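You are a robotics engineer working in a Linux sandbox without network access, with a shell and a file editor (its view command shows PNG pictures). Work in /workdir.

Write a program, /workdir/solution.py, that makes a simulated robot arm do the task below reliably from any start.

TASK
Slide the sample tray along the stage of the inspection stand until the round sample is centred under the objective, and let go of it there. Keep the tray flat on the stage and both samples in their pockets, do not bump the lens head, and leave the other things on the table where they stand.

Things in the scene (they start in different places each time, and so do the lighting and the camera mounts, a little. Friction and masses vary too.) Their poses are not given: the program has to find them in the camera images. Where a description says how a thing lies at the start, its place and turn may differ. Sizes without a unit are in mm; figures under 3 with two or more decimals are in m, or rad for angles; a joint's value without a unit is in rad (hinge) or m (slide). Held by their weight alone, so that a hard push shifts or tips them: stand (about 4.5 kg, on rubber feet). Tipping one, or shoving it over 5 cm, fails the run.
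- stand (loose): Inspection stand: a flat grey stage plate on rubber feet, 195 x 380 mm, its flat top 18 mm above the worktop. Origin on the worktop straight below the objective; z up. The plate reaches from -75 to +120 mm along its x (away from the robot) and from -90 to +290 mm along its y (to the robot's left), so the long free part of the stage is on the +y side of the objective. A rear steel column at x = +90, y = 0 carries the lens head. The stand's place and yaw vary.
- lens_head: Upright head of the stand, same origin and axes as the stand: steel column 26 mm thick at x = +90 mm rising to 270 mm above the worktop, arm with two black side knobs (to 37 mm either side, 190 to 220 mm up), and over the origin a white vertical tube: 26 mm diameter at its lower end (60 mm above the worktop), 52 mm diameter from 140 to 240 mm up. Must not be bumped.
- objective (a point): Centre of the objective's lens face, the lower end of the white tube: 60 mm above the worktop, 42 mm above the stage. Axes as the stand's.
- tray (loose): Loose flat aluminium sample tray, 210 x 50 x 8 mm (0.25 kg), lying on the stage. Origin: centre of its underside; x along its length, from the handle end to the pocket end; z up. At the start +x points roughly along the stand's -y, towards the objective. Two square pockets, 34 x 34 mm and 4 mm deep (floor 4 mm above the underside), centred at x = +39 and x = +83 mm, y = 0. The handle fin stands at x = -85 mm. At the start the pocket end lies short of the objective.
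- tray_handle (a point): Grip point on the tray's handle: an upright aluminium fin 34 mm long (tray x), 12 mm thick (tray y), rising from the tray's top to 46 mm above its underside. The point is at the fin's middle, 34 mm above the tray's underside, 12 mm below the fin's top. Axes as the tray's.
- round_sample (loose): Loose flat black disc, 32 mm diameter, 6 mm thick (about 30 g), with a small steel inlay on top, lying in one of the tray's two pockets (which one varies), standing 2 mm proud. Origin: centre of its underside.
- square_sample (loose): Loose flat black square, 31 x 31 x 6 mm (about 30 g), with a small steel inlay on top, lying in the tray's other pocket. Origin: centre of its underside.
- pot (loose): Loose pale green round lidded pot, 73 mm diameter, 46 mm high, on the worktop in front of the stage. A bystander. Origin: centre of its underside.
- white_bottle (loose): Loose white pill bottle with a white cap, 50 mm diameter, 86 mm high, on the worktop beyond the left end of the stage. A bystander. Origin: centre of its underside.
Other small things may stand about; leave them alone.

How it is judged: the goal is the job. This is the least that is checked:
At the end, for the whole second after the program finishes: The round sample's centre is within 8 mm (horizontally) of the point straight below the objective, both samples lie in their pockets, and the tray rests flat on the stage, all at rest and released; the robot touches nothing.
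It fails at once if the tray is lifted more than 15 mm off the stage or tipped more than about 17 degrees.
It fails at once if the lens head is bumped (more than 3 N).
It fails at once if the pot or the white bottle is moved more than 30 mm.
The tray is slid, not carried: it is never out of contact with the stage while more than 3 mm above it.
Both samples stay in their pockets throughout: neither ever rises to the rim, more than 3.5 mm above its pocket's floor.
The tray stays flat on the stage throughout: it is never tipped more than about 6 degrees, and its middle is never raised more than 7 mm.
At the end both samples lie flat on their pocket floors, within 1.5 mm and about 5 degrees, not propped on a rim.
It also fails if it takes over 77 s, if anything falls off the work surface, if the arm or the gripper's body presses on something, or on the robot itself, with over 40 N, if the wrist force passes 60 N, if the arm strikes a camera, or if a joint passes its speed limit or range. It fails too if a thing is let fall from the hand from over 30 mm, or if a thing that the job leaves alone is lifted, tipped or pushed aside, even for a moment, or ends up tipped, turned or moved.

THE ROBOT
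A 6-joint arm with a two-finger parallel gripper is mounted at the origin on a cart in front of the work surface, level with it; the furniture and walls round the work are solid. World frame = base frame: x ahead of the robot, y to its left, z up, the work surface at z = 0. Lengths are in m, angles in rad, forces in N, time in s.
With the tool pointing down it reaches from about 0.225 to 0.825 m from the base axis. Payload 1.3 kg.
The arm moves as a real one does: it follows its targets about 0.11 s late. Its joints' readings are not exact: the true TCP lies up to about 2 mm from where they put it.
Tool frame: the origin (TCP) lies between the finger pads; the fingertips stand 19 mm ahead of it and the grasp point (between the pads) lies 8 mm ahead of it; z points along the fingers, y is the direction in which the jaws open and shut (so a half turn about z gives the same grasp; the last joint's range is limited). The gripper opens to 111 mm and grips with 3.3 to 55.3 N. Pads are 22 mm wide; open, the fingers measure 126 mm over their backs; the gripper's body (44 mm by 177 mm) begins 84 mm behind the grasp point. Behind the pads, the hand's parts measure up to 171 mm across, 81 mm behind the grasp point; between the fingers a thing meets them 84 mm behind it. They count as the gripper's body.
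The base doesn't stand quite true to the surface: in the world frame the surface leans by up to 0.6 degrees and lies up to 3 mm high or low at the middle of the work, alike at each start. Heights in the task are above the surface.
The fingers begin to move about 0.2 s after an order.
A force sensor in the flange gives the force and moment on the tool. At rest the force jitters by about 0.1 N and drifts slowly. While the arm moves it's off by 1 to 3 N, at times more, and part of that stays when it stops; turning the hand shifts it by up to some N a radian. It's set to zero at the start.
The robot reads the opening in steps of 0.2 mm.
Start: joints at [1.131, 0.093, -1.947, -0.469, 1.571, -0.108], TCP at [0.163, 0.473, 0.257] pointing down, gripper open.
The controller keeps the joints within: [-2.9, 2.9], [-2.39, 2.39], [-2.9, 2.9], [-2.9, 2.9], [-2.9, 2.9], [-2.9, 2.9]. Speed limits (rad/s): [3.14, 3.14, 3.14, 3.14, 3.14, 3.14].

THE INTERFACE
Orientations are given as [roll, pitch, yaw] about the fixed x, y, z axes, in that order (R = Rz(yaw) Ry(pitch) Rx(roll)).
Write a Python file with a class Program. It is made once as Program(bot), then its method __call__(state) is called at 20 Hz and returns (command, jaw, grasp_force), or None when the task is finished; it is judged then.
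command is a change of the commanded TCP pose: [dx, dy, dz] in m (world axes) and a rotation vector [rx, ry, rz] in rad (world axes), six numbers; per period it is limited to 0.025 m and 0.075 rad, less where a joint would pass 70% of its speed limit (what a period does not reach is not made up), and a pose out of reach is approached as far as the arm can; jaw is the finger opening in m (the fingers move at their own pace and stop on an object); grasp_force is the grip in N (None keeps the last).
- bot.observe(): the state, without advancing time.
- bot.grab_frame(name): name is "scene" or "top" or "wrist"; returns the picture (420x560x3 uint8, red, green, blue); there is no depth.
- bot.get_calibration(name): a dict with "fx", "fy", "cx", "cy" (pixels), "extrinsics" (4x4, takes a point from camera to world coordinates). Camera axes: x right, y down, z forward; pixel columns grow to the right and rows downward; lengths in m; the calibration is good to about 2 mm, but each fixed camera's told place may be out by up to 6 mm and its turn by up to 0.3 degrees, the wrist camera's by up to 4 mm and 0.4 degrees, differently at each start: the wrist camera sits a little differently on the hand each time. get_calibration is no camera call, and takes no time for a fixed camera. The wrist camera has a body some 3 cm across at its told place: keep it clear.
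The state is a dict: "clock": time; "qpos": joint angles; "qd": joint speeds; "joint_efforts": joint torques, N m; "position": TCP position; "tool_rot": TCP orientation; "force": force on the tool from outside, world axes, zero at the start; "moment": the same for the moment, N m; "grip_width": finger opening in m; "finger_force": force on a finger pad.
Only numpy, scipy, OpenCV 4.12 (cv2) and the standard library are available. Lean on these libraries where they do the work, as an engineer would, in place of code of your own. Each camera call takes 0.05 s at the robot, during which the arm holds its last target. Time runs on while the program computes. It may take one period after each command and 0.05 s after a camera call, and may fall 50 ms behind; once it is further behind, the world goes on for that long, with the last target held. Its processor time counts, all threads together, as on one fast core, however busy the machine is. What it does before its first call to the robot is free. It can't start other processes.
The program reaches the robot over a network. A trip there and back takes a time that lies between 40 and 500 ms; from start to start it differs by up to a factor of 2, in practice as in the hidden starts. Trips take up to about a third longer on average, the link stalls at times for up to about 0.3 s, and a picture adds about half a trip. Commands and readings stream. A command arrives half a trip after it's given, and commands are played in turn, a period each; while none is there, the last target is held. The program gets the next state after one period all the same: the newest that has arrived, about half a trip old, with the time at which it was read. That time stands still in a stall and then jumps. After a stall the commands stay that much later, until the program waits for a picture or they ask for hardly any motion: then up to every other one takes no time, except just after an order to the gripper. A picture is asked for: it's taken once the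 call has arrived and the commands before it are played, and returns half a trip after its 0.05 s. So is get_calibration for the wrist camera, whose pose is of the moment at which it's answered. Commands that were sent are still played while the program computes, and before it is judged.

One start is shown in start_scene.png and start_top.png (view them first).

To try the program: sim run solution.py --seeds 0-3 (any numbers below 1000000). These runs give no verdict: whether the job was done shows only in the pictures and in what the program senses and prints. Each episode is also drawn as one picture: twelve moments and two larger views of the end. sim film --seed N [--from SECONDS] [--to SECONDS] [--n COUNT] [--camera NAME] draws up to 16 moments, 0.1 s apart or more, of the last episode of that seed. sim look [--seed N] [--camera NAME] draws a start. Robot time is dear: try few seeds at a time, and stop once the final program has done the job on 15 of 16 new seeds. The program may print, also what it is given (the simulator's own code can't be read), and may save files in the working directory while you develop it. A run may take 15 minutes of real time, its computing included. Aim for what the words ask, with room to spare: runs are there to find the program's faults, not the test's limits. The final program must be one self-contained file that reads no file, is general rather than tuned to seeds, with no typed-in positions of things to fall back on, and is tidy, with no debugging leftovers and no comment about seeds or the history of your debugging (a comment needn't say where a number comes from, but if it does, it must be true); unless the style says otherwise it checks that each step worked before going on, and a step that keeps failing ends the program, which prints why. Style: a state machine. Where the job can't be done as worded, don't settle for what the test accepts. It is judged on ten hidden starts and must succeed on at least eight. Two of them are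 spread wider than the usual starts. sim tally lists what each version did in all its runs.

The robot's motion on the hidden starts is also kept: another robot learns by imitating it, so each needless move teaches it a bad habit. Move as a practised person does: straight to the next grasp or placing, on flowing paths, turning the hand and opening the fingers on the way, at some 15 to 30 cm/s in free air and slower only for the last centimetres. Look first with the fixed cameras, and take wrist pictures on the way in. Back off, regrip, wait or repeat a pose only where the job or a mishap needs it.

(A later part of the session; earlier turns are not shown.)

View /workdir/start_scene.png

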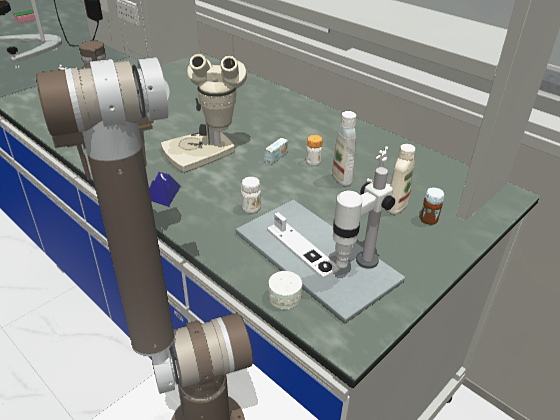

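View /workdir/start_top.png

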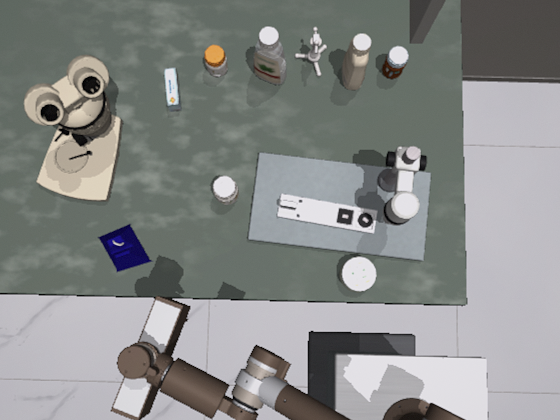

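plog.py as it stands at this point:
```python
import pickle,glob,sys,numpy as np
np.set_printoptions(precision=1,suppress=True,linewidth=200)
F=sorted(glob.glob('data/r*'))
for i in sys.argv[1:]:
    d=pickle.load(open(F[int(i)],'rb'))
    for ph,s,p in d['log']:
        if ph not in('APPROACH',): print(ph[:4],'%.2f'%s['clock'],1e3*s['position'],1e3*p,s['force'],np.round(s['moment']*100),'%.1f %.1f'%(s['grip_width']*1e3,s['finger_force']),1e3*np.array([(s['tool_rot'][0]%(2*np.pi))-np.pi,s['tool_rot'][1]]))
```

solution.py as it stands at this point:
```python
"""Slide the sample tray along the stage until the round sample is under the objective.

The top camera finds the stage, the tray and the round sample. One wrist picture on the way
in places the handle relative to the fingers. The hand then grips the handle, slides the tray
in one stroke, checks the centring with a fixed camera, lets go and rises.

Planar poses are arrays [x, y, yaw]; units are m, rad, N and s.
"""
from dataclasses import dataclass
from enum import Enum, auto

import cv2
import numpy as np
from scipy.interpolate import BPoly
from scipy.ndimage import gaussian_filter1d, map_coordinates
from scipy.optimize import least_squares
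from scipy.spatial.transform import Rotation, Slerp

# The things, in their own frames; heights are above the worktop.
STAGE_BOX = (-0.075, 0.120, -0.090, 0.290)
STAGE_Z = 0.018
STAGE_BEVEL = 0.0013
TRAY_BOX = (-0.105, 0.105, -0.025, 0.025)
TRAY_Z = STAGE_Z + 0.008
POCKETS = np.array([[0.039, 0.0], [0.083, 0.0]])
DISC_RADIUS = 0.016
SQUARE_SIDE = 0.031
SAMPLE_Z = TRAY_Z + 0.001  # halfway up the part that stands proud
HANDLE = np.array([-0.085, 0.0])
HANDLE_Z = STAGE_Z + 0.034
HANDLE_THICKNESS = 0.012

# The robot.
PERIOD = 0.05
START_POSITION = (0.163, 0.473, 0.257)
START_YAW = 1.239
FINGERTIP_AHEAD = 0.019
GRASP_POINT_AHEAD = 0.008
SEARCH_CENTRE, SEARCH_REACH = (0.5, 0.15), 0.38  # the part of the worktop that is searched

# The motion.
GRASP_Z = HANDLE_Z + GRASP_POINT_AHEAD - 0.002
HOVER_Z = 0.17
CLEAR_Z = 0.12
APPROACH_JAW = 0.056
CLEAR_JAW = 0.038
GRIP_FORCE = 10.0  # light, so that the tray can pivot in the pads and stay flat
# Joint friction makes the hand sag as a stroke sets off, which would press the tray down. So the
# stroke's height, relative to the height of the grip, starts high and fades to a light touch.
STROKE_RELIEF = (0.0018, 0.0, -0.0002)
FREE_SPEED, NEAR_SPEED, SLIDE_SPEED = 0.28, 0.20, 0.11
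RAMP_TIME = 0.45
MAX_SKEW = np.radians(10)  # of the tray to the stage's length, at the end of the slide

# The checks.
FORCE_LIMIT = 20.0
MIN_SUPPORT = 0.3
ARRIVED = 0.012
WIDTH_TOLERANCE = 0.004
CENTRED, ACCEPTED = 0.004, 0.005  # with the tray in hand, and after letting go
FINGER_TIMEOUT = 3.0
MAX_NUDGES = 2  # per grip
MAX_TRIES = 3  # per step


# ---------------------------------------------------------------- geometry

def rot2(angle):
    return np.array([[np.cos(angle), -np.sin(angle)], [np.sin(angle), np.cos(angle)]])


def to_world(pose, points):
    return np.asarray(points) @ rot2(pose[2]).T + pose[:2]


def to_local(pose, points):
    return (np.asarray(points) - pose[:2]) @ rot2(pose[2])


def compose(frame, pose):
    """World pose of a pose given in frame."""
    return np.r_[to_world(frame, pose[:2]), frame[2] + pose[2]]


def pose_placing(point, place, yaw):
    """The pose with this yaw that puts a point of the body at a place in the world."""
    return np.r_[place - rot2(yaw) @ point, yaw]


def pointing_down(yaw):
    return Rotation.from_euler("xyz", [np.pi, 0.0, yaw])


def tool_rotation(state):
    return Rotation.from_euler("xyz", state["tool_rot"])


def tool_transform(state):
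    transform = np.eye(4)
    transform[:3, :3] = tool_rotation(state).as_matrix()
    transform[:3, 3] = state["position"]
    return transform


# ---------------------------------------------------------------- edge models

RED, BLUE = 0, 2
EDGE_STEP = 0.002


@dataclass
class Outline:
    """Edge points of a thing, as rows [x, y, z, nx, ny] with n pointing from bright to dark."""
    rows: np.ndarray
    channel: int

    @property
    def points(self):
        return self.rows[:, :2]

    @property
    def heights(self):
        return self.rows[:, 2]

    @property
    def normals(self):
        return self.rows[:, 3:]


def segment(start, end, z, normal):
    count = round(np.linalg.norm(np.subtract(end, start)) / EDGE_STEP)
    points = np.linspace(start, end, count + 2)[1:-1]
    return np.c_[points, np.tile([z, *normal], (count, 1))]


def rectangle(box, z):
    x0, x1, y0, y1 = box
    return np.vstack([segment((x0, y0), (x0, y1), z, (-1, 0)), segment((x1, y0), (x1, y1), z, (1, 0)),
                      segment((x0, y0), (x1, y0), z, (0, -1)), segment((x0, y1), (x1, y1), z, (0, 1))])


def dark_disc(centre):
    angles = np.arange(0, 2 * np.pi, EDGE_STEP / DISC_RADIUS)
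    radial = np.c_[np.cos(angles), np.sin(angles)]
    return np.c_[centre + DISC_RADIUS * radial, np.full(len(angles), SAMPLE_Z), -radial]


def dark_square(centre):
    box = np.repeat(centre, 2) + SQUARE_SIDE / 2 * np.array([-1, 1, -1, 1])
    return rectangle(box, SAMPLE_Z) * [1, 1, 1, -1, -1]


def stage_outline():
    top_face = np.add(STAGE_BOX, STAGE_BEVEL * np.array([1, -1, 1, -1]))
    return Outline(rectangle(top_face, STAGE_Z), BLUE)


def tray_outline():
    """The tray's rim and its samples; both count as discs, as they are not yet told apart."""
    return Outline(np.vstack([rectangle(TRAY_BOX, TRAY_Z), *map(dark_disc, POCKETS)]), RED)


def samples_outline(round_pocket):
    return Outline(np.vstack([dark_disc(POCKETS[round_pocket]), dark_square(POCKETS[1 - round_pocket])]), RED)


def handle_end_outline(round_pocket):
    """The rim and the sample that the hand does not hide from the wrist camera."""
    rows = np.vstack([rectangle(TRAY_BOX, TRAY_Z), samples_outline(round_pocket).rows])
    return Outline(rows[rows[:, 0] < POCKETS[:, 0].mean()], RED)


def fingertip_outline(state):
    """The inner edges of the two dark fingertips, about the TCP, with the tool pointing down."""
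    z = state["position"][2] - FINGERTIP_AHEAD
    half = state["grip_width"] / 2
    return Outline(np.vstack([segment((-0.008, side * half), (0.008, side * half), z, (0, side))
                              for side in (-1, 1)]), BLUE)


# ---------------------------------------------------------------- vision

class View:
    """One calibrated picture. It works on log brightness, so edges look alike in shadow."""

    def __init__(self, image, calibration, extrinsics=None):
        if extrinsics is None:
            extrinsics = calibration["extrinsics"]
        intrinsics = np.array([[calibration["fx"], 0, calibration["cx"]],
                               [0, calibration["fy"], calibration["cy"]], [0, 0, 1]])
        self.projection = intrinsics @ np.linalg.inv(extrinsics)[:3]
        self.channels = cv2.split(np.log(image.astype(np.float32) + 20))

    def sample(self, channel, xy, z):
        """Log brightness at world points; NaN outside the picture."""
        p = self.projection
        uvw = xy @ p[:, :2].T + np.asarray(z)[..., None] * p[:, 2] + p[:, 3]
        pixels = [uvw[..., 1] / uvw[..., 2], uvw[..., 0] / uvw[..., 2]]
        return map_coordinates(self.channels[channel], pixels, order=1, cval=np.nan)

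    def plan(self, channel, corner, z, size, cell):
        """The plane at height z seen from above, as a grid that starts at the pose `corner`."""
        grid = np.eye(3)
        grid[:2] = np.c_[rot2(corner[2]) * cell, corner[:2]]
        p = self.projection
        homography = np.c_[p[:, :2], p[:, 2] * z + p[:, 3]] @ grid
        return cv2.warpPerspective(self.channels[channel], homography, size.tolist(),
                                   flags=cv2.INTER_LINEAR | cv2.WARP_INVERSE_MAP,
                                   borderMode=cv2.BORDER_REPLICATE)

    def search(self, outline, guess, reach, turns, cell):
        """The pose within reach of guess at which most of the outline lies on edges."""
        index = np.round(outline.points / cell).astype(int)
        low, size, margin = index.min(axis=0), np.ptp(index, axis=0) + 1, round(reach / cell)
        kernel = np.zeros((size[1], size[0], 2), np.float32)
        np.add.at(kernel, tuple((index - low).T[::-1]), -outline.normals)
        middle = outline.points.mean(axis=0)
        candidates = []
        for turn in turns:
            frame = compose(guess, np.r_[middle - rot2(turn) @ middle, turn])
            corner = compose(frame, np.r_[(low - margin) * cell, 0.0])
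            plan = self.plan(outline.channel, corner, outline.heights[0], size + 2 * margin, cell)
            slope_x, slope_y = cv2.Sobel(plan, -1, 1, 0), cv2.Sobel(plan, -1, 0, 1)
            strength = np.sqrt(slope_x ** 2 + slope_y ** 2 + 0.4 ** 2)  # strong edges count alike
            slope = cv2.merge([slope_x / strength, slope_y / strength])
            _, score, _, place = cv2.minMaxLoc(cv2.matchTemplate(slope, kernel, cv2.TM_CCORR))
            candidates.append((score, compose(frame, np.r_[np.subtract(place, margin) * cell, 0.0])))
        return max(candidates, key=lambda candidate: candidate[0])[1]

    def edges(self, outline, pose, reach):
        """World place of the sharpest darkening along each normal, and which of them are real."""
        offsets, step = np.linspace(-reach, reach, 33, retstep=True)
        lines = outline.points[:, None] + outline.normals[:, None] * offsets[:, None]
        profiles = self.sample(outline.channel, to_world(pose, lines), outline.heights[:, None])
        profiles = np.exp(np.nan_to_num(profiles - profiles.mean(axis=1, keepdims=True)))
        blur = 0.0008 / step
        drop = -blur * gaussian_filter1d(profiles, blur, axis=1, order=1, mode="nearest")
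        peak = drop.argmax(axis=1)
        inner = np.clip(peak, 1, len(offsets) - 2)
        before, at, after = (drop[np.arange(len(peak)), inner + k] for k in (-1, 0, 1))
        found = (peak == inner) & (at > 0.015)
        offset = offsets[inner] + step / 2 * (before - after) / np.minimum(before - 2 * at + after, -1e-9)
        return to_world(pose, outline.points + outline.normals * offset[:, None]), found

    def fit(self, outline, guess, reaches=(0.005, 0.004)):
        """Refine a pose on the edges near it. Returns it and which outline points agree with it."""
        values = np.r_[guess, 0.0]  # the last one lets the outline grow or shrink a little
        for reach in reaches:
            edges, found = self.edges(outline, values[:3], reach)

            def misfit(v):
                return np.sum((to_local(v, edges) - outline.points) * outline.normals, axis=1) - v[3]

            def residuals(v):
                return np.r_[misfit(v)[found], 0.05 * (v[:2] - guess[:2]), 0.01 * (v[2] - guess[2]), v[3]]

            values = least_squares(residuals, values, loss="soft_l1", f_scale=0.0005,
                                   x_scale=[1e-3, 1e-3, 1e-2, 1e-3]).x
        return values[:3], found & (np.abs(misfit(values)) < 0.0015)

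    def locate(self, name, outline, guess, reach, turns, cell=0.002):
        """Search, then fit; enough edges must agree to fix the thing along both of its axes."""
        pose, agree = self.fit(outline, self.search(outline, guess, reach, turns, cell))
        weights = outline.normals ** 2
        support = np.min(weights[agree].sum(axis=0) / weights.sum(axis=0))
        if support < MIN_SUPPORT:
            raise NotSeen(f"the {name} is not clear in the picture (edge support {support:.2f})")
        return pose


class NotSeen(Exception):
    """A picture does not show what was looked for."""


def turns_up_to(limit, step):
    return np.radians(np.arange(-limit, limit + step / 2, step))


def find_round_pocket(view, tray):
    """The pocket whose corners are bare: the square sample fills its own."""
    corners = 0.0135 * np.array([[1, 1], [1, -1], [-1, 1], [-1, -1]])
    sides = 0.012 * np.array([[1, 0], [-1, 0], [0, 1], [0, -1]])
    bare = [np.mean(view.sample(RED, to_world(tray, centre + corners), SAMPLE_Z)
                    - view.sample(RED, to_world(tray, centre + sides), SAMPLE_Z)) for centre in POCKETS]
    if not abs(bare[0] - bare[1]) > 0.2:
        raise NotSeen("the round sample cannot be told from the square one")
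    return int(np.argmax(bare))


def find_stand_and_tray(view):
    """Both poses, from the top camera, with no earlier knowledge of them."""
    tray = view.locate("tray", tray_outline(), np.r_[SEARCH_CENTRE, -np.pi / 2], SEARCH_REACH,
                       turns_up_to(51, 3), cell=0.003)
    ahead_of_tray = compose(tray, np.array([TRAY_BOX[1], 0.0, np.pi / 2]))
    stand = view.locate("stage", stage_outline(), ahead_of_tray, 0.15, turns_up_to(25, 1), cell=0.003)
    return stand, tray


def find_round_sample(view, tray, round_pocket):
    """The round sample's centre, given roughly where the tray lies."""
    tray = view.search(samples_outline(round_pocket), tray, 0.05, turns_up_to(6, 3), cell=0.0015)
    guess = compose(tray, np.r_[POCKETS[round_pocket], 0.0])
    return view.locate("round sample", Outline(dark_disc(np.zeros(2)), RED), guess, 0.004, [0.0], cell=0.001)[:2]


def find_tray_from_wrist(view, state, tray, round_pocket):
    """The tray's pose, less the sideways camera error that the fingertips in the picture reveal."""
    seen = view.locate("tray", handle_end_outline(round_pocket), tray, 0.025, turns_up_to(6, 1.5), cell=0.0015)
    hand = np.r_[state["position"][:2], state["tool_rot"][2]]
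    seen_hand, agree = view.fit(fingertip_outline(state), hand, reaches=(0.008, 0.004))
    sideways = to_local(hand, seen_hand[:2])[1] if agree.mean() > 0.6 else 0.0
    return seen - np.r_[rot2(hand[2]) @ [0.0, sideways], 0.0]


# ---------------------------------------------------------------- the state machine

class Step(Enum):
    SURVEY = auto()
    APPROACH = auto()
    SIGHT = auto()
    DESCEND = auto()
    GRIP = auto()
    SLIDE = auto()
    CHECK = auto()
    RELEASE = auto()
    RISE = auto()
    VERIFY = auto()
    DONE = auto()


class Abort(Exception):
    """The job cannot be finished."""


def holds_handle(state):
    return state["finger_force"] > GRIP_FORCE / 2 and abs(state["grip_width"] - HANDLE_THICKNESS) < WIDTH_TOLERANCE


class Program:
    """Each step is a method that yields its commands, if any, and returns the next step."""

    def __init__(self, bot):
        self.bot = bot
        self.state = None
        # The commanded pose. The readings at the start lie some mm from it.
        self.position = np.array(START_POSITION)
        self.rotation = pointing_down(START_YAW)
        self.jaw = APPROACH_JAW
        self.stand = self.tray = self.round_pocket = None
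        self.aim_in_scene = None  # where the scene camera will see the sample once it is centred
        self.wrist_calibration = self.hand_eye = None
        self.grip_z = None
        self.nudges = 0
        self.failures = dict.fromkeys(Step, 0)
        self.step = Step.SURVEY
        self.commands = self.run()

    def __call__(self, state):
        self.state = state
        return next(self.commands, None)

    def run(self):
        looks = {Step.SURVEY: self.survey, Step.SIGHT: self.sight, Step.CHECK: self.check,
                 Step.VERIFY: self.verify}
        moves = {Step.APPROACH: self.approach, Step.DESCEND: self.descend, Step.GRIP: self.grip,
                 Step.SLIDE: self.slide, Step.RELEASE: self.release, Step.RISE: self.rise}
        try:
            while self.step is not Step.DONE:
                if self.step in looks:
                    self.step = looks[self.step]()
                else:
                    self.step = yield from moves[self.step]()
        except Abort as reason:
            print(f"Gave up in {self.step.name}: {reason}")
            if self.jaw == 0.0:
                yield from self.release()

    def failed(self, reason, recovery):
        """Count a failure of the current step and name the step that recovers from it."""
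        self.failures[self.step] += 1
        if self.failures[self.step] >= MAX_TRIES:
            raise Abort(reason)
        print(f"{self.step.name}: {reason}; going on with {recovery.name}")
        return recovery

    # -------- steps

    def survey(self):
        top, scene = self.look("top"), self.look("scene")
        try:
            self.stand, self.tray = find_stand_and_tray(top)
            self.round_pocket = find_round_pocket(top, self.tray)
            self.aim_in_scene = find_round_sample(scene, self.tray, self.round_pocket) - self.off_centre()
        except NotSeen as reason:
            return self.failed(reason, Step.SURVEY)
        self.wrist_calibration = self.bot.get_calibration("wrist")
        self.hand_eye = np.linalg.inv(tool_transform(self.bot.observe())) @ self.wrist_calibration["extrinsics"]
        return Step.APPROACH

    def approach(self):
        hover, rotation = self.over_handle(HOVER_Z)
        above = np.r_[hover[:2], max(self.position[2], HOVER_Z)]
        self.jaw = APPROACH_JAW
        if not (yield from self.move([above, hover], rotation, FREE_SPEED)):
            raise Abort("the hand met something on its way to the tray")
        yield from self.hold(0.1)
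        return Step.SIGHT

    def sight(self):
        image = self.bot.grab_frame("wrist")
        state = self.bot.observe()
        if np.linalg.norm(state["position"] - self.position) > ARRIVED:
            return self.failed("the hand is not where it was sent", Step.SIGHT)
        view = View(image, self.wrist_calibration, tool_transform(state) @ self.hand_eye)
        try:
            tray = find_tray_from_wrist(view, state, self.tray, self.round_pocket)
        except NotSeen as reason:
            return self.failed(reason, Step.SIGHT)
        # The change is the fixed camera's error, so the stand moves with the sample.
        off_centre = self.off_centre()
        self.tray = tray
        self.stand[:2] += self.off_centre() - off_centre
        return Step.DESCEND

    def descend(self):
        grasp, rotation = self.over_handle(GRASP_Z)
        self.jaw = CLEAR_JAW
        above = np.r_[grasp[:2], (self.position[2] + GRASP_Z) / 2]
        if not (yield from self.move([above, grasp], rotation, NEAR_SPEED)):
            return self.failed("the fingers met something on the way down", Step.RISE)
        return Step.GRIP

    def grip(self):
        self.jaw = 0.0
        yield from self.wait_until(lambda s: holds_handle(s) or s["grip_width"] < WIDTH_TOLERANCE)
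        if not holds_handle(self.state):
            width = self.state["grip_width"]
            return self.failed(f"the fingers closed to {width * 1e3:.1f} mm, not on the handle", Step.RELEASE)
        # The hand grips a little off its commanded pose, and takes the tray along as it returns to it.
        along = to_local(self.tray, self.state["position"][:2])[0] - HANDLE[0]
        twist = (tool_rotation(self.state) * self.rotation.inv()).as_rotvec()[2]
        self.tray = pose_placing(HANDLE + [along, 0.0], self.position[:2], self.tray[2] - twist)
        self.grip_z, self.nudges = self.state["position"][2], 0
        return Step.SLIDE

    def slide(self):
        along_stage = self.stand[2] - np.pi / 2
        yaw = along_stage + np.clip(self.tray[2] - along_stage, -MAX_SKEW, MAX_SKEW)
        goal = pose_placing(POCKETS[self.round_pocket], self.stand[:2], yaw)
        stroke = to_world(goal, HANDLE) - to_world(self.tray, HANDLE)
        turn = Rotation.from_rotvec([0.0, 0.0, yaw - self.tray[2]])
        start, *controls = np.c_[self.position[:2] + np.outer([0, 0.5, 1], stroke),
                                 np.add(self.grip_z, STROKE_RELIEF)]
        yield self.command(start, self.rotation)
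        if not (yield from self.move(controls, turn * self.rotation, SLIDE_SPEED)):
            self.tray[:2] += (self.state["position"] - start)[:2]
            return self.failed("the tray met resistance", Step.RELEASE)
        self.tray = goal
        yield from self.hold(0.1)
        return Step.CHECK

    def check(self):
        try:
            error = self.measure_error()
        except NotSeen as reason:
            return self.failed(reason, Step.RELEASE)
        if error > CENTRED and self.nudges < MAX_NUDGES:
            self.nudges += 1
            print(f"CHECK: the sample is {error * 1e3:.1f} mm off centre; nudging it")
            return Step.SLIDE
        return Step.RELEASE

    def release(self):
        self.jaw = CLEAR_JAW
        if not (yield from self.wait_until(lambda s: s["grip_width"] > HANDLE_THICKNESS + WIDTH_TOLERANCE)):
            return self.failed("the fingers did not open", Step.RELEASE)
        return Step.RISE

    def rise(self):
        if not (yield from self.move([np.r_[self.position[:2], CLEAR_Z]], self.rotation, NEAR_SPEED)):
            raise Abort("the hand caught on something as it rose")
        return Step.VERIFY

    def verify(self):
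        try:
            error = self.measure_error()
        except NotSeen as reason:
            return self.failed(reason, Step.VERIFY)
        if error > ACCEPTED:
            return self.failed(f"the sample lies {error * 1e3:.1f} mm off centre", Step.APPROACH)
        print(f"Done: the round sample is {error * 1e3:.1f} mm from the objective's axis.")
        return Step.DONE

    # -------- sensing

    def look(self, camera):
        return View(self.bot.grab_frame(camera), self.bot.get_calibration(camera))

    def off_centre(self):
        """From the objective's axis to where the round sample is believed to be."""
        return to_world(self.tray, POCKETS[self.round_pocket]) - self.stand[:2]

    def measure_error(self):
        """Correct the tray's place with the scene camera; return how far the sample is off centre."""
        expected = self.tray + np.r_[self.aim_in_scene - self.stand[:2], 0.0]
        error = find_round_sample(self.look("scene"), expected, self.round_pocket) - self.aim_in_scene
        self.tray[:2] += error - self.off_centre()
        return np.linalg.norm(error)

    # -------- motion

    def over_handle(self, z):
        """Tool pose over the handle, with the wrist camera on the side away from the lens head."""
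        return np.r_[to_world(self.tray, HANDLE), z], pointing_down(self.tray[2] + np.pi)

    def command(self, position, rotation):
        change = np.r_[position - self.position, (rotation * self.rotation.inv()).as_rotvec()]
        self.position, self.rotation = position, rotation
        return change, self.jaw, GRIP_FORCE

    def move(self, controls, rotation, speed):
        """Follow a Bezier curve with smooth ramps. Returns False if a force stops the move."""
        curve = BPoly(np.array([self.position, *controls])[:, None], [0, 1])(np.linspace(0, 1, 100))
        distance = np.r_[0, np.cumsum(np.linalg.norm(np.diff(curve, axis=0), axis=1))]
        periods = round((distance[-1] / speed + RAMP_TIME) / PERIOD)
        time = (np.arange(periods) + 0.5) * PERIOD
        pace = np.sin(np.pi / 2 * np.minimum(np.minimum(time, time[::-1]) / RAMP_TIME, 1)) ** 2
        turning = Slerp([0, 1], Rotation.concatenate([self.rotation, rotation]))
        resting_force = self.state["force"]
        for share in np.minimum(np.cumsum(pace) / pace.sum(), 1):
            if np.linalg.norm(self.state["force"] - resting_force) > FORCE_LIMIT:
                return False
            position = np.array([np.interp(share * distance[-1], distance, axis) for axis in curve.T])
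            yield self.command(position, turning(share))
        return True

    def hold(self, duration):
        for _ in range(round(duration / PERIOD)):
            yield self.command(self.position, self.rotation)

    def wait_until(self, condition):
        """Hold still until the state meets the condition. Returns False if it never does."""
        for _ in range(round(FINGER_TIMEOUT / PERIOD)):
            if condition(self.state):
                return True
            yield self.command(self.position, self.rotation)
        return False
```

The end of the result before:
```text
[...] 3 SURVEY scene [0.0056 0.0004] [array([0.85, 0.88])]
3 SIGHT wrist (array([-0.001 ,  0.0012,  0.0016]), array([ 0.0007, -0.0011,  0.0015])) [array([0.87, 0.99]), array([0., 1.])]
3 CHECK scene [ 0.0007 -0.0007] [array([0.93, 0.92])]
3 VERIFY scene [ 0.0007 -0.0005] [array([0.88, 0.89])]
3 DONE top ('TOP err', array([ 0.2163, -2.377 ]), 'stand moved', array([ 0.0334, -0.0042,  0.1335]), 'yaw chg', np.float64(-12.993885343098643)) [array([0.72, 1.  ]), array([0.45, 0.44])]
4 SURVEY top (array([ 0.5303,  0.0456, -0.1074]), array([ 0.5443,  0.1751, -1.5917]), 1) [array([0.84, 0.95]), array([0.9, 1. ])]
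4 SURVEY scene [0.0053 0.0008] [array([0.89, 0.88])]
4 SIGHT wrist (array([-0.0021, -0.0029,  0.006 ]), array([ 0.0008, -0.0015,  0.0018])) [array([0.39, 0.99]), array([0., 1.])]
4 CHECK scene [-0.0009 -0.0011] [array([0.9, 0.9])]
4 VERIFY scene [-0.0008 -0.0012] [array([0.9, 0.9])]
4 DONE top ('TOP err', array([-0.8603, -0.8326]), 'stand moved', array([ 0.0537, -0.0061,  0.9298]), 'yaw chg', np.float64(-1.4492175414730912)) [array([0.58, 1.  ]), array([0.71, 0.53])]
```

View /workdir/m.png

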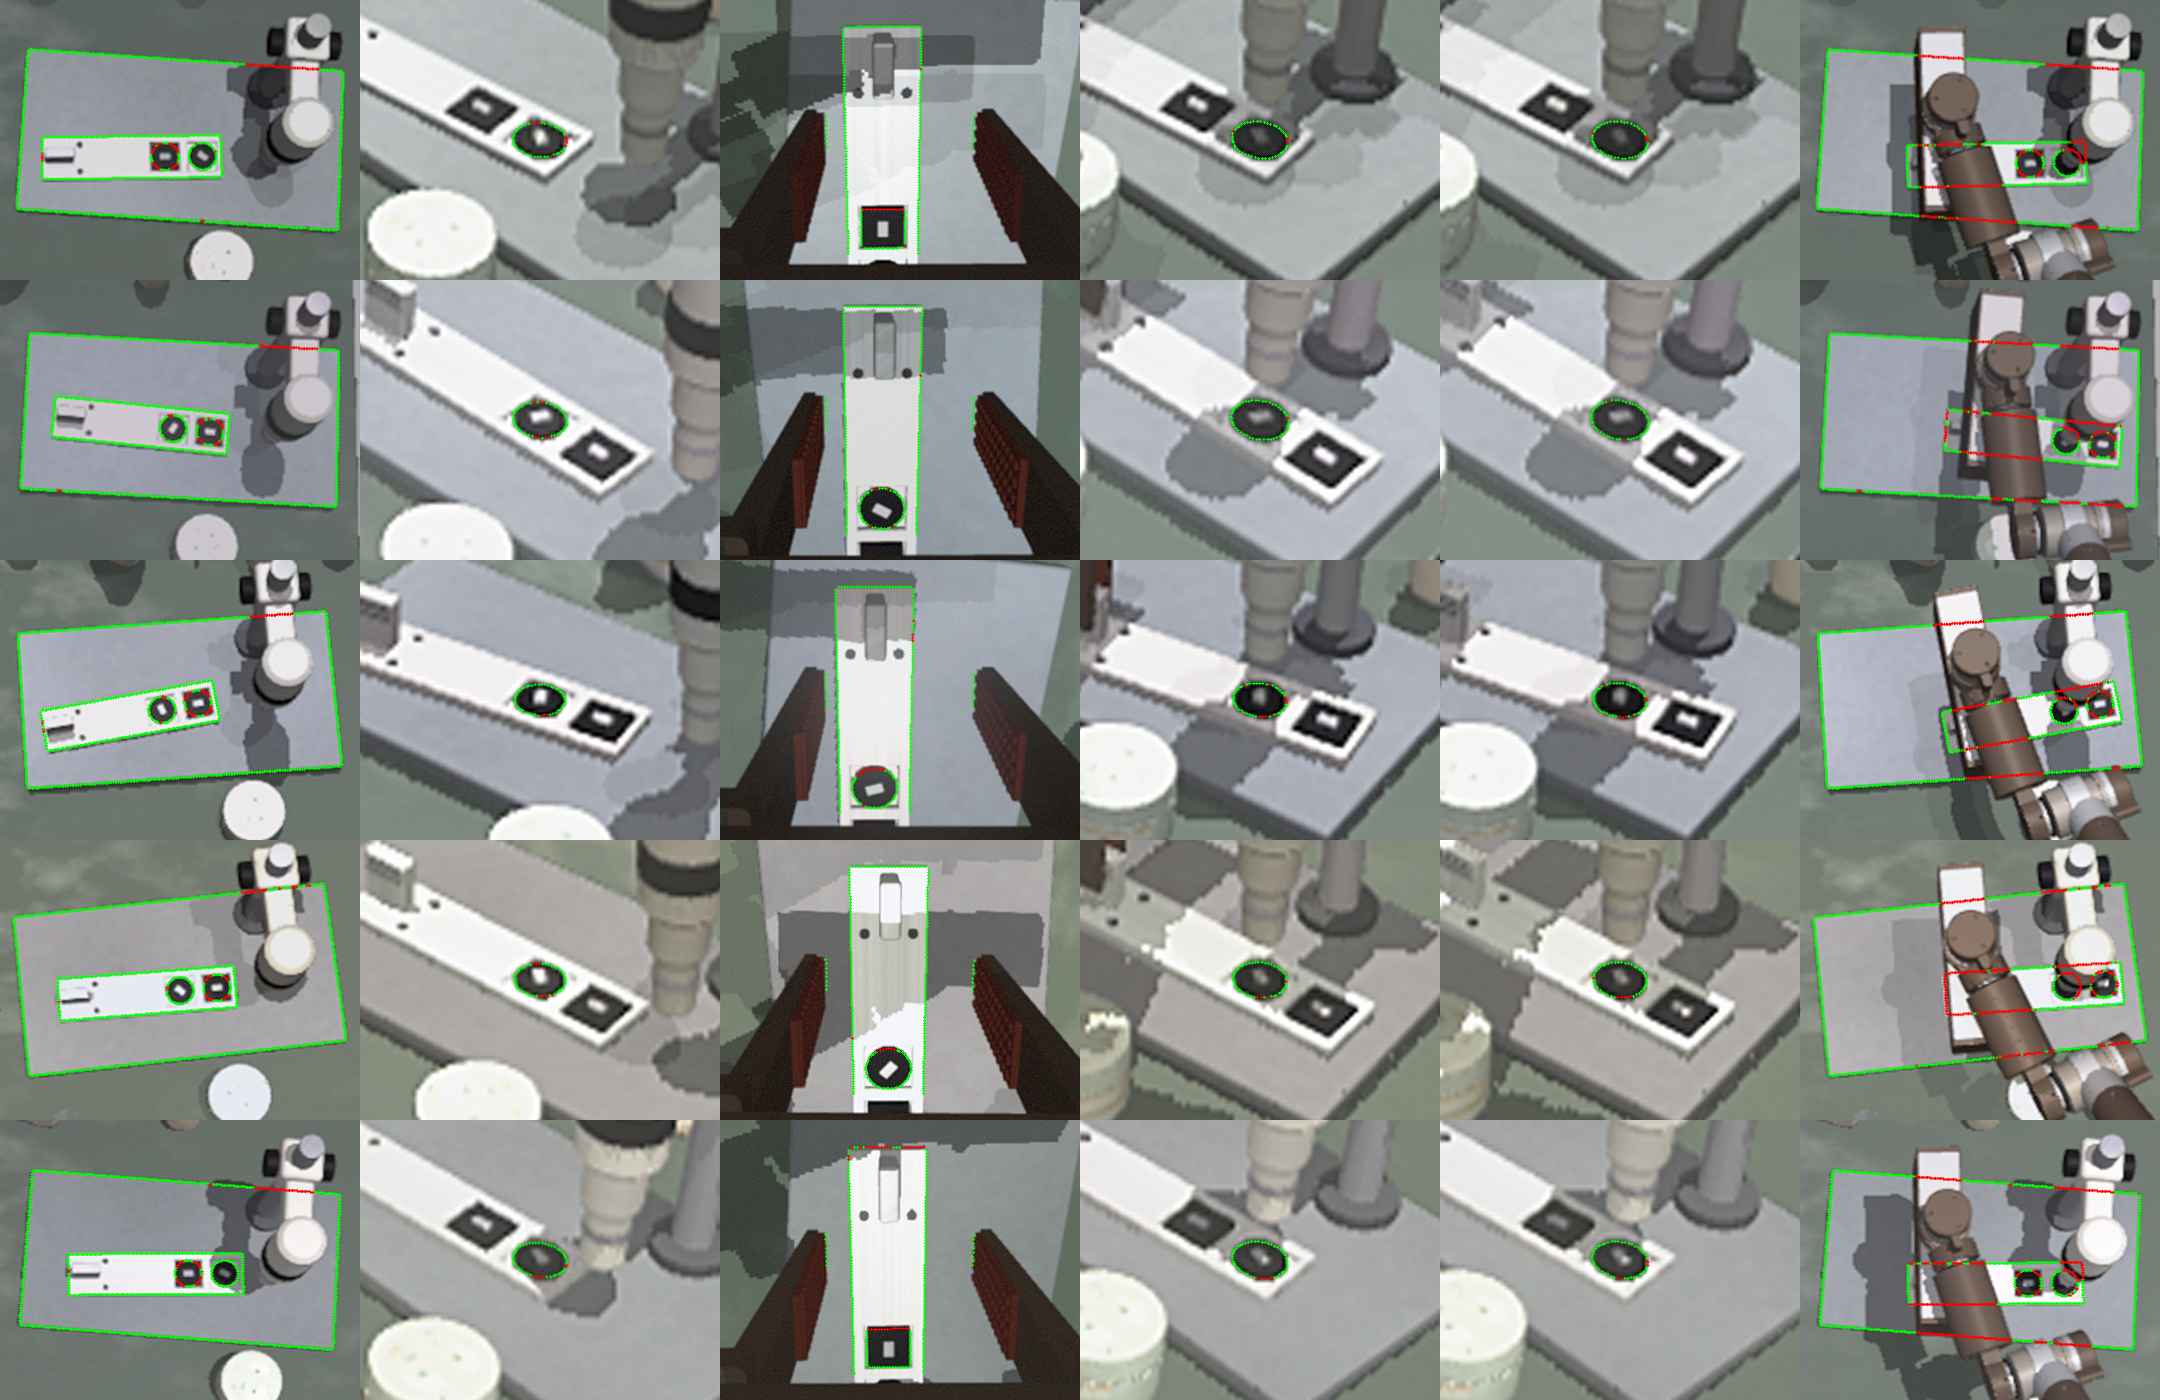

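```bash
cd /workdir; python3 - <<'E'
s=open('solution.py').read()
s=s.replace("np.abs(misfit(values)) < 0.0015","np.abs(misfit(values)) < EDGE_TOLERANCE").replace("EDGE_STEP = 0.002\n","EDGE_STEP = 0.002\nEDGE_TOLERANCE = 0.0025\n")
open('solution.py','w').write(s)
E
mv old/r* data/; python3 ov.py 20 0 1 2 3 4 5 6 7 8 9 | grep SIGHT; mv data/r* old/
python3 mkdbg.py
cp dbg.py fa.py; cat >> fa.py <<'E'
MAX_SKEW=np.radians(2)
_Q=Program
class Program(_Q):
    once=True
    def slide(s):
        if s.once: s.once=False; s.tray[:2]+=[0.005,-0.005]
        return (yield from _Q.slide(s))
E
cp dbg.py fb.py; cat >> fb.py <<'E'
MAX_NUDGES=0
_Q=Program
class Program(_Q):
    once=True; miss=True
    def over_handle(s,z):
        p,r=_Q.over_handle(s,z)
        if z==GRASP_Z and s.miss: s.miss=False; p[:2]+=rot2(s.tray[2])@[0.04,0]
        return p,r
    def slide(s):
        if s.once: s.once=False; s.tray[:2]+=[-0.006,0.006]
        return (yield from _Q.slide(s))
E
sim run fa.py --seeds 9; sim run fb.py --seeds 11
```

```text
0 SIGHT wrist (array([-0.0034,  0.0049, -0.0009]), array([ 0.0009, -0.0017,  0.0015])) [array([1.  , 0.99]), array([0., 1.])]
1 SIGHT wrist (array([ 0.0008, -0.0056,  0.0029]), array([ 0.0007, -0.0015,  0.0011])) [array([1.  , 0.97]), array([0., 1.])]
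2 SIGHT wrist (array([-0.0086, -0.0011,  0.0018]), array([ 0.0005, -0.001 ,  0.0013])) [array([1., 1.]), array([0.  , 0.94])]
3 SIGHT wrist (array([0.0032, 0.0021, 0.0104]), array([ 0.0007, -0.0004,  0.0016])) [array([0.81, 0.94]), array([0., 1.])]
4 SIGHT wrist (array([-0.    ,  0.0067,  0.0043]), array([ 0.0009, -0.0022,  0.0019])) [array([0.79, 0.93]), array([0., 1.])]
5 SIGHT wrist (array([-0.0047, -0.0016,  0.0041]), array([ 0.0007, -0.0015,  0.0013])) [array([0.74, 0.99]), array([0., 1.])]
6 SIGHT wrist (array([-0.0034,  0.0008,  0.0003]), array([ 0.0003, -0.0005,  0.0013])) [array([0.99, 0.99]), array([0., 1.])]
7 SIGHT wrist (array([-0.0076, -0.0035,  0.004 ]), array([ 0.0001, -0.0002,  0.0014])) [array([0.98, 0.98]), array([0., 1.])]
8 SIGHT wrist (array([-0.001 ,  0.0012,  0.0016]), array([ 0.0007, -0.0011,  0.0015])) [array([1.  , 0.99]), array([0., 1.])]
9 SIGHT wrist (array([-0.0021, -0.0029,  0.006 ]), array([ 0.0008, -0.0015,  0.0018])) [array([0.96, 1.  ]), array([0., 1.])]
seed 9: ran (15.77 s, 0.31 s of it while the program computed)
  peaks (forces smoothed over 0.04 s; joint_speed as a share of its limit): {'wrist_N': 4.73, 'joint_speed': 0.27}
  printed:
       CHECK err mm [-6.4  3.5] skew 2.0 track [-0.5 -0.7 -0.1] rot [-1.6  1.2 -2.8]
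    CHECK: the sample is 7.3 mm off centre; nudging it
       CHECK err mm [2.5 1.5] skew 2.0 track [ 0.8 -1.9  1.4] rot [-8.  -5.   0.3]
       VERIFY err mm [ 2.1 -1.2] skew 2.0 track [-0.4 -0.4 -0.4] rot [0.  1.8 0.2]
    Done: the round sample is 2.4 mm from the objective's axis.
       Fz [ 1.4  0.5  0.4  1.   1.9  3.8  2.8  1.4  1.3 -0.9 -1.5 -2.  -1.2 -1.3
     -1.2 -1.4] Fxy max [1.4 3.2]
       z  [ 0.   0.   0.  -0.  -0.  -0.1 -0.1 -0.2 -0.3 -0.3 -0.3 -0.2  0.8  0.4
      0.3  0.4]
       stand [0.552 0.134 0.08 ] pocket 0
seed 9 drawn, picture: /workdir/pics/film_23_9.png
1 run
seed 11: ran (23.48 s, 0.23 s of it while the program computed)
  peaks (forces smoothed over 0.04 s; joint_speed as a share of its limit): {'wrist_N': 6.42, 'joint_speed': 0.21}
  printed:
    GRIP: the fingers closed to 1.8 mm, not on the handle; going on with RELEASE
       VERIFY err mm [-5.3 78.8] skew -5.9 track [-1.  -0.7 -1.6] rot [-1.4  3.5 -0.1]
    VERIFY: the sample lies 79.0 mm off centre; going on with APPROACH
       CHECK err mm [ 5.6 -6.2] skew -6.1 track [-0.4 -0.6 -0.1] rot [-1.1  1.1 -0.4]
       VERIFY err mm [ 5.8 -6.2] skew -6.1 track [-0.7 -0.6 -0.2] rot [ 0.3  1.8 -0.1]
    VERIFY: the sample lies 8.5 mm off centre; going on with APPROACH
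       CHECK err mm [ 4.5 -6.3] skew -5.6 track [ 4.3 -6.2  0.1] rot [-2.4 -2.9 -3. ]
       VERIFY err mm [ 4.5 -6.3] skew -5.6 track [-1.3  0.5 -0.4] rot [0.5 2.2 1.2]
    Gave up in VERIFY: the sample lies 7.8 mm off centre
       Fz [1.  0.8 0.9 1.4 5.5 3.8 3.9 2.8 1.3 1.  0.8 1.1 1.2 2.1 6.5 6.5] Fxy max [1.7 2.6]
       z  [-0.1 -0.1 -0.1 -0.1 -0.2 -0.2 -0.3 -0.4 -0.4 -0.4  0.1  0.   0.  -0.
     -0.1 -0.1]
       stand [ 0.559  0.145 -0.141] pocket 1
seed 11 drawn, picture: /workdir/pics/film_24_11.png
1 run
```

```bash
cd /workdir; python3 plog.py -1 | tail -62 | head -48; echo; python3 plog.py -2 | tail -46 | head -32
```

```text
DESC 17.31 [607.4 304.4 157.5] [604.  302.4  63.9] [-0.2  0.1  0.7] [-1.  1. -1.] 38.6 0.0 [-12.1  -8.9]
DESC 17.35 [606.6 304.  148.9] [604.  302.4  60.6] [ 0.1 -0.4  0.3] [-1.  4.  1.] 38.2 0.0 [-9.2 -6.8]
DESC 17.40 [606.6 304.1 139.5] [604.  302.4  58.8] [-0.4 -0.2  0.9] [-1.  0.  2.] 38.2 0.0 [-9.4 -6.9]
DESC 17.45 [606.7 304.2 129.8] [604.  302.4  58.1] [-0.3 -0.9  0.9] [ 0.  0. -0.] 38.0 0.0 [-9.7 -7.4]
DESC 17.51 [606.3 303.9 117.9] [604.  302.4  58. ] [ 0.5 -0.4  0.3] [-0.  2. -1.] 38.0 0.0 [-8.2 -6.2]
GRIP 17.55 [606.2 303.9 109.9] [604.  302.4  58. ] [ 0.7 -0.1  0. ] [-1.  1. -1.] 38.0 0.0 [-8.  -6.1]
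GRIP 17.60 [606.4 304.1 100.7] [604.  302.4  58. ] [0.8 0.3 0.4] [-2.  1. -0.] 38.0 0.0 [-8.5 -6.7]
GRIP 17.65 [606.3 304.   91.5] [604.  302.4  58. ] [ 0.3 -0.4 -0.2] [ 0. -1. -1.] 38.0 0.0 [-7.8 -6.5]
GRIP 17.71 [605.9 303.9  81.7] [604.  302.4  58. ] [ 0.3 -0.8 -0.4] [ 1.  1. -1.] 38.0 0.0 [-6.4 -5.5]
GRIP 17.75 [605.7 303.9  76. ] [604.  302.4  58. ] [ 0.6 -0.6  0.7] [-1.  3. -0.] 38.0 0.0 [-5.8 -5.2]
GRIP 17.80 [605.7 303.8  70.8] [604.  302.4  58. ] [ 0.7 -0.2  1.1] [ 1.  0. -1.] 38.0 0.0 [-5.8 -5.2]
GRIP 17.85 [605.4 303.6  66.5] [604.  302.4  58. ] [-0.2 -0.5  0.2] [-2.  1. -1.] 38.0 0.0 [-5.  -4.2]
GRIP 17.91 [604.8 303.4  63.3] [604.  302.4  58. ] [-0.2 -0.1  0.5] [0. 2. 0.] 38.0 0.0 [-3.6 -3.1]
GRIP 17.95 [604.7 303.4  62. ] [604.  302.4  58. ] [-0.1 -0.1  0.2] [-1. -0.  0.] 38.0 0.0 [-3.2 -2.9]
GRIP 17.98 [604.7 303.3  61.5] [604.  302.4  58. ] [ 0.3 -0.4  0.1] [-0.  0.  1.] 38.0 0.0 [-3.3 -2.8]
GRIP 18.05 [604.6 303.3  60.9] [604.  302.4  58. ] [ 0.2 -0.4  0.3] [-1.  0.  1.] 38.0 0.0 [-3.2 -2.6]
GRIP 18.10 [604.4 303.2  60.4] [604.  302.4  58. ] [ 0.  -0.4  0.2] [-2.  1. -1.] 38.0 0.0 [-2.6 -2.2]
GRIP 18.16 [604.1 303.1  59.9] [604.  302.4  58. ] [ 0.  -0.4  0.1] [ 0.  3. -1.] 33.5 0.0 [-1.8 -1.6]
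GRIP 18.21 [604.  303.   59.5] [604.  302.4  58. ] [ 0.2 -0.4 -0.1] [-1. -1. -1.] 27.1 0.0 [-1.4 -1.2]
GRIP 18.25 [603.9 303.   59.3] [604.  302.4  58. ] [ 0.4 -0.1 -0. ] [ 1.  1. -1.] 20.8 0.0 [-1.1 -1. ]
SLID 18.31 [604.  302.8  59.2] [604.  302.4  61. ] [-1.3 -1.9  3.5] [-14.  42.   0.] 12.1 8.7 [-1.7 -0.4]
SLID 18.35 [603.9 302.9  59.2] [604.  302.4  61. ] [ 0.3 -0.6  0.8] [-1.  8.  2.] 11.9 10.0 [-1.  -1.2]
SLID 18.40 [603.9 302.9  59.3] [603.8 302.6  60.9] [ 0.2 -0.4  0.1] [-1. 10. -1.] 11.9 10.0 [-0.8 -1.2]
SLID 18.45 [603.9 302.9  59.2] [603.5 303.   60.7] [-0.2 -0.6  0.4] [-3. 12. -1.] 11.9 10.0 [-1. -1.]
SLID 18.50 [604.  302.9  59.2] [602.9 303.7  60.3] [ 0.3 -0.5  1.4] [-3. 12. -0.] 12.1 10.0 [-1.  -1.3]
SLID 18.56 [604.  302.9  59.2] [601.9 304.9  59.9] [ 0.3 -0.6  1.1] [-7. 14.  1.] 12.1 10.0 [-1.1 -1. ]
SLID 18.60 [603.9 302.9  59.2] [600.6 306.4  59.4] [ 0.1 -0.4  0.8] [-3. 13.  0.] 11.9 10.0 [-0.9 -1.3]
SLID 18.66 [603.9 302.9  59.3] [599.7 307.6  59.1] [ 0.3 -0.4  0.7] [-4.  8. -1.] 11.9 10.0 [-1.1 -1.1]
SLID 18.70 [603.9 302.9  59.2] [599.  308.4  59. ] [ 0.6 -0.5  0.8] [-1.  5. -1.] 11.9 10.0 [-1.  -1.3]
SLID 18.75 [603.9 302.9  59.2] [598.6 308.8  59. ] [ 0.4 -0.3  1.2] [ 0.  6. -1.] 11.9 10.0 [-1.1 -1.2]
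SLID 18.80 [603.9 302.9  59.2] [598.5 309.   59. ] [ 0.8 -0.1  0.9] [ 2. -3.  0.] 11.9 10.0 [-0.8 -1.1]
SLID 18.85 [603.7 302.9  59.2] [598.5 309.   59. ] [0.8 0.  1.6] [ 6. -2.  1.] 11.9 10.0 [ 0.1 -0.8]
SLID 18.90 [603.6 302.9  59.2] [598.5 309.   59. ] [ 0.8 -0.   2.2] [ 6. -5. -0.] 11.9 10.0 [ 0.4 -0.6]
SLID 18.95 [603.6 302.9  59.2] [598.5 309.   59. ] [1.1 0.1 2.1] [ 7. -5.  0.] 11.9 10.0 [ 0.5 -0.7]
RELE 19.01 [603.5 302.9  59.2] [598.5 309.   59. ] [1.  0.3 2.6] [ 9. -9.  1.] 11.9 10.0 [ 0.2 -0.4]
RELE 19.60 [602.8 302.8  59.1] [598.5 309.   59. ] [ 1.3 -0.2  6.4] [ 0. -3.  4.] 12.1 10.0 [-3.4  1.8]
RELE 19.67 [602.8 302.8  59.1] [598.5 309.   59. ] [ 1.3 -0.3  6.4] [ 2. -2.  5.] 12.1 10.0 [-3.4  1.7]
RELE 19.72 [602.8 302.8  59.1] [598.5 309.   59. ] [ 1.3 -0.5  6.5] [ 1. -1.  6.] 12.1 10.0 [-3.4  1.7]
RELE 19.77 [602.8 302.8  59.1] [598.5 309.   59. ] [ 1.4 -0.1  6.6] [ 2. -3.  4.] 12.1 10.0 [-3.4  1.7]
RELE 19.82 [602.8 302.8  59.1] [598.5 309.   59. ] [ 1.1 -0.5  6.4] [ 0. -3.  4.] 12.1 10.0 [-3.4  1.8]
RELE 19.87 [602.8 302.8  59.1] [598.5 309.   59. ] [ 1.3 -0.3  6.5] [ 1. -3.  4.] 12.1 10.0 [-3.3  1.7]
RELE 19.91 [602.8 302.8  59.1] [598.5 309.   59. ] [ 1.5 -0.4  6.5] [ 1. -3.  4.] 12.1 10.0 [-3.3  1.7]
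RELE 19.97 [602.8 302.8  59.1] [598.5 309.   59. ] [ 1.4 -0.4  6.4] [ 2. -4.  3.] 12.1 10.0 [-3.4  1.7]
RELE 20.01 [602.8 302.8  59.1] [598.5 309.   59. ] [ 1.3 -0.4  6.5] [ 1. -2.  6.] 12.1 10.0 [-3.4  1.7]
RELE 20.06 [602.8 302.8  59.1] [598.5 309.   59. ] [ 1.4 -0.4  6.4] [ 1. -2.  6.] 12.1 10.0 [-3.4  1.8]
RELE 20.10 [602.8 302.8  59.1] [598.5 309.   59. ] [1.9 0.1 3.7] [  7. -19.   1.] 12.3 1.3 [-3.3  1.8]
RISE 20.16 [600.  301.7  55.3] [598.5 309.   59.1] [ 0.8 -0.3 -1.1] [-1.  3. -0.] 17.4 0.0 [4.2 8.6]
RISE 20.22 [598.5 301.9  54.4] [598.5 309.   59.7] [ 0.  -0.1 -0.4] [-3.  7.  0.] 25.5 0.0 [ 6.1 10.3]

SLID 8.62 [530.9 300.6  58.7] [533.3 261.8  58.8] [-0.2  2.7  1.1] [20.  9. -2.] 11.9 10.0 [2.5 0.7]
SLID 8.68 [531.2 295.2  58.7] [533.3 261.8  60.8] [0.3 2.8 0.7] [19.  9. -2.] 11.9 10.0 [2.3 0.7]
SLID 9.57 [532.8 261.1  58.7] [533.3 261.7  60.7] [-0.1  1.5 -1.2] [12.  3. -1.] 11.9 10.0 [1.3 1.4]
SLID 9.62 [532.8 261.1  58.7] [533.5 261.6  60.6] [ 0.   1.6 -1.3] [10.  3. -4.] 11.9 10.0 [1.4 1.3]
SLID 9.68 [532.8 261.1  58.7] [534.  261.4  60.4] [-0.   1.6 -1.1] [ 8.  6. -2.] 11.9 10.0 [1.4 1.3]
SLID 9.72 [532.8 261.1  58.7] [535.  260.9  59.9] [-0.2  1.5 -1.4] [ 8.  6. -2.] 11.9 10.0 [1.4 1.3]
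SLID 9.76 [532.8 261.1  58.7] [536.4 260.   59.4] [-0.1  1.4 -1.3] [ 6.  8. -3.] 11.9 10.0 [1.3 1.2]
SLID 9.82 [532.8 261.1  58.7] [537.9 259.2  59. ] [-0.1  1.2 -1.5] [ 7.  6. -4.] 11.9 10.0 [1.3 1.2]
SLID 9.88 [532.8 261.1  58.7] [538.9 258.7  58.8] [-0.1  1.3 -1.7] [ 5.  6. -3.] 11.9 10.0 [1.4 1.1]
SLID 9.93 [532.8 261.1  58.7] [539.5 258.4  58.8] [ 0.   1.3 -1.7] [ 6.  5. -2.] 11.9 10.0 [1.3 1.1]
SLID 9.97 [532.8 261.1  58.7] [539.7 258.3  58.8] [-0.1  1.2 -1.7] [ 4.  6. -2.] 11.9 10.0 [1.3 1. ]
SLID 10.00 [532.8 261.1  58.7] [539.7 258.2  58.8] [ 0.   1.3 -1.8] [ 5.  4. -2.] 11.9 10.0 [1.3 1. ]
SLID 10.07 [532.8 261.1  58.7] [539.7 258.2  58.8] [ 0.   1.3 -2.1] [ 4.  4. -1.] 11.9 10.0 [1.3 1. ]
SLID 10.11 [532.7 261.   58.8] [539.7 258.2  58.8] [-0.2  1.2 -2.6] [ 5.  4. -2.] 11.9 10.0 [1.6 0.8]
RELE 10.18 [532.9 261.2  60. ] [539.7 258.2  58.8] [-0.3  1.1 -3.1] [ 7. 10. -4.] 11.9 10.0 [-0.1 -0.5]
RELE 11.06 [540.5 256.3  59.9] [539.7 258.2  58.8] [-0.3  1.4 -1.7] [-15.   5.  -1.] 11.9 10.0 [-3.7  8.8]
RELE 11.11 [540.4 256.3  59.7] [539.7 258.2  58.8] [-0.   1.4 -1.4] [-16.   3.  -2.] 11.9 10.0 [-3.1  8. ]
RELE 11.17 [540.3 256.4  59.5] [539.7 258.2  58.8] [-0.4  0.8 -1.5] [-24.   5.  -2.] 11.9 10.0 [-2.4  7.4]
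RELE 11.21 [540.2 256.4  59.4] [539.7 258.2  58.8] [-0.2  0.6 -1.9] [-28.   6.  -1.] 11.9 10.0 [-1.8  6.7]
RELE 11.26 [540.2 256.5  59.3] [539.7 258.2  58.8] [-0.1  0.5 -1.7] [-25.   5.  -1.] 11.9 10.0 [-1.4  5.3]
RELE 11.32 [540.3 256.4  59.3] [539.7 258.2  58.8] [-0.1  0.8 -1.5] [-22.   4.  -1.] 11.9 10.0 [-1.1  3.6]
RELE 11.37 [540.3 256.5  59.3] [539.7 258.2  58.8] [-0.   0.9 -1.5] [-21.   4.   0.] 11.9 10.0 [-0.9  2.6]
RELE 11.42 [540.3 256.4  59.3] [539.7 258.2  58.8] [-0.2  0.6 -1.4] [-22.   6.  -1.] 11.9 10.0 [-0.8  2.5]
RELE 11.45 [540.3 256.4  59.3] [539.7 258.2  58.8] [-0.2  0.7 -1.5] [-27.   5.  -0.] 11.9 10.0 [-0.8  2.5]
RELE 11.51 [540.3 256.5  59.3] [539.7 258.2  58.8] [-0.   0.6 -1.4] [-24.   4.   1.] 11.9 10.0 [-0.6  2.1]
RELE 11.57 [540.3 256.4  59.3] [539.7 258.2  58.8] [-0.4  0.7 -1.7] [-26.   4.   0.] 11.9 10.0 [-0.5  1.5]
RELE 11.62 [540.3 256.4  59.3] [539.7 258.2  58.8] [-0.4  0.7 -1.6] [-22.   4.  -1.] 11.9 10.0 [-0.3  0.9]
RELE 11.67 [540.4 256.5  59.3] [539.7 258.2  58.8] [-0.2  0.7 -1.5] [-24.   2.   0.] 11.9 10.0 [-0.4  0.7]
RELE 11.71 [540.3 256.4  59.3] [539.7 258.2  58.8] [-0.3  0.6 -1.5] [-25.   5.  -1.] 11.9 10.0 [-0.3  0.8]
RELE 11.77 [540.3 257.9  59.8] [539.7 258.2  58.8] [ 0.   1.  -0.6] [-1.  2. -2.] 14.5 0.0 [-0.1 -6.9]
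RISE 11.82 [540.6 259.3  60.5] [539.7 258.2  58.8] [0.  1.3 0.2] [ 1. -2. -3.] 20.6 0.0 [ -0.9 -12.5]
RISE 11.87 [540.2 259.7  60.3] [539.7 258.2  59.5] [-0.3  0.7  0.1] [-1.  1. -1.] 27.9 0.0 [  0.1 -13.2]
```

```bash
cd /workdir; python3 - <<'E'
s=open('solution.py').read()
def sub(a,b,new):
    global s
    i=s.index(a); j=s.index(b,i); s=s[:i]+new+s[j:]
def rep(a,b):
    global s
    assert s.count(a)==1,a
    s=s.replace(a,b)
rep("STROKE_RELIEF = (0.0018, 0.0, -0.0002)\n","""STROKE_RELIEF = (0.0018, 0.0, -0.0002)
# A short correction is over before the joints break loose, so it keeps its relief until it arrives.
NUDGE_LENGTH, NUDGE_RELIEF, NUDGE_ARRIVED = 0.025, (0.0012, 0.0012, 0.0008), 0.002
""")
sub("        turn = Rotation.from_rotvec([0.0","        yield self.command(start","""        turn = Rotation.from_rotvec([0.0, 0.0, yaw - self.tray[2]])
        is_nudge = np.linalg.norm(stroke) < NUDGE_LENGTH
        start, *controls = np.c_[self.position[:2] + np.outer([0, 0.5, 1], stroke),
                                 np.add(self.grip_z, NUDGE_RELIEF if is_nudge else STROKE_RELIEF)]
""")
rep("        self.tray = goal\n","""        if is_nudge:
            yield from self.wait_until(lambda s: np.linalg.norm(s["position"] - self.position) < NUDGE_ARRIVED)
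            yield from self.move([np.r_[self.position[:2], self.grip_z]], self.rotation, SLIDE_SPEED)
        self.tray = goal
""")
s=s.replace("FINGER_TIMEOUT","WAIT_LIMIT")
open('solution.py','w').write(s)
E
python3 mkdbg.py
cp dbg.py fb.py; cat >> fb.py <<'E'
MAX_TRIES=9
_Q=Program
class Program(_Q):
    plan=[([-0.006,0.006],0),([0.008,-0.008],0),([0.0,0.007],0),([0.007,0],2)]
    def slide(s):
        global MAX_NUDGES
        if s.plan and s.nudges==0:
            b,MAX_NUDGES=s.plan.pop(0); s.tray[:2]+=b; print('aim',-1e3*np.array(b),s.state['clock'])
        return (yield from _Q.slide(s))
E
sim run fb.py --seeds 11
```

```text
seed 11: ran (21.64 s, 0.23 s of it while the program computed)
  peaks (forces smoothed over 0.04 s; joint_speed as a share of its limit): {'wrist_N': 5.73, 'joint_speed': 0.24}
  printed:
    aim [ 6. -6.] 6.025
       CHECK err mm [ 7.4 -6.5] skew -5.9 track [-0.3 -0.6 -0.1] rot [-1.4  0.8 -0.1]
       VERIFY err mm [ 7.8 -6.9] skew -5.9 track [-0.7 -0.7 -0.3] rot [-0.4  1.7 -0.1]
    VERIFY: the sample lies 10.4 mm off centre; going on with APPROACH
    aim [-8.  8.] 12.9
       CHECK err mm [-2.8  2.3] skew -5.9 track [ 3.1 -5.7  0.2] rot [-13.   -5.4   6.1]
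       VERIFY err mm [-2.6  2.3] skew -5.9 track [-1.4  0.2 -0.6] rot [-0.2  2.4  1.2]
    Done: the round sample is 3.4 mm from the objective's axis.
       Fz [0.3 0.5 0.4 1.4 3.9 4.  2.9 1.4 1.2 1.2 1.  1.5 1.6 4.5 6.1 5.7 5.5 5.5
     5.5 5.9 5.8 5.5 5.7 5.7 5.7 5.7 5.8 5.6 5.8 5.6 5.6 5.4 5.4 5.6] Fxy max [2.1 3. ]
       z  [-0.1 -0.  -0.1 -0.1 -0.2 -0.2 -0.3 -0.3 -0.3 -0.3  0.1  0.1  0.  -0.
      0.1  0.1  0.1  0.1  0.2  0.1  0.2  0.1  0.2  0.1  0.2  0.2  0.1  0.2
      0.1  0.1  0.2  0.1  0.1  0.1]
       stand [ 0.559  0.144 -0.141] pocket 1
seed 11 drawn, picture: /workdir/pics/film_25_11.png
1 run
```

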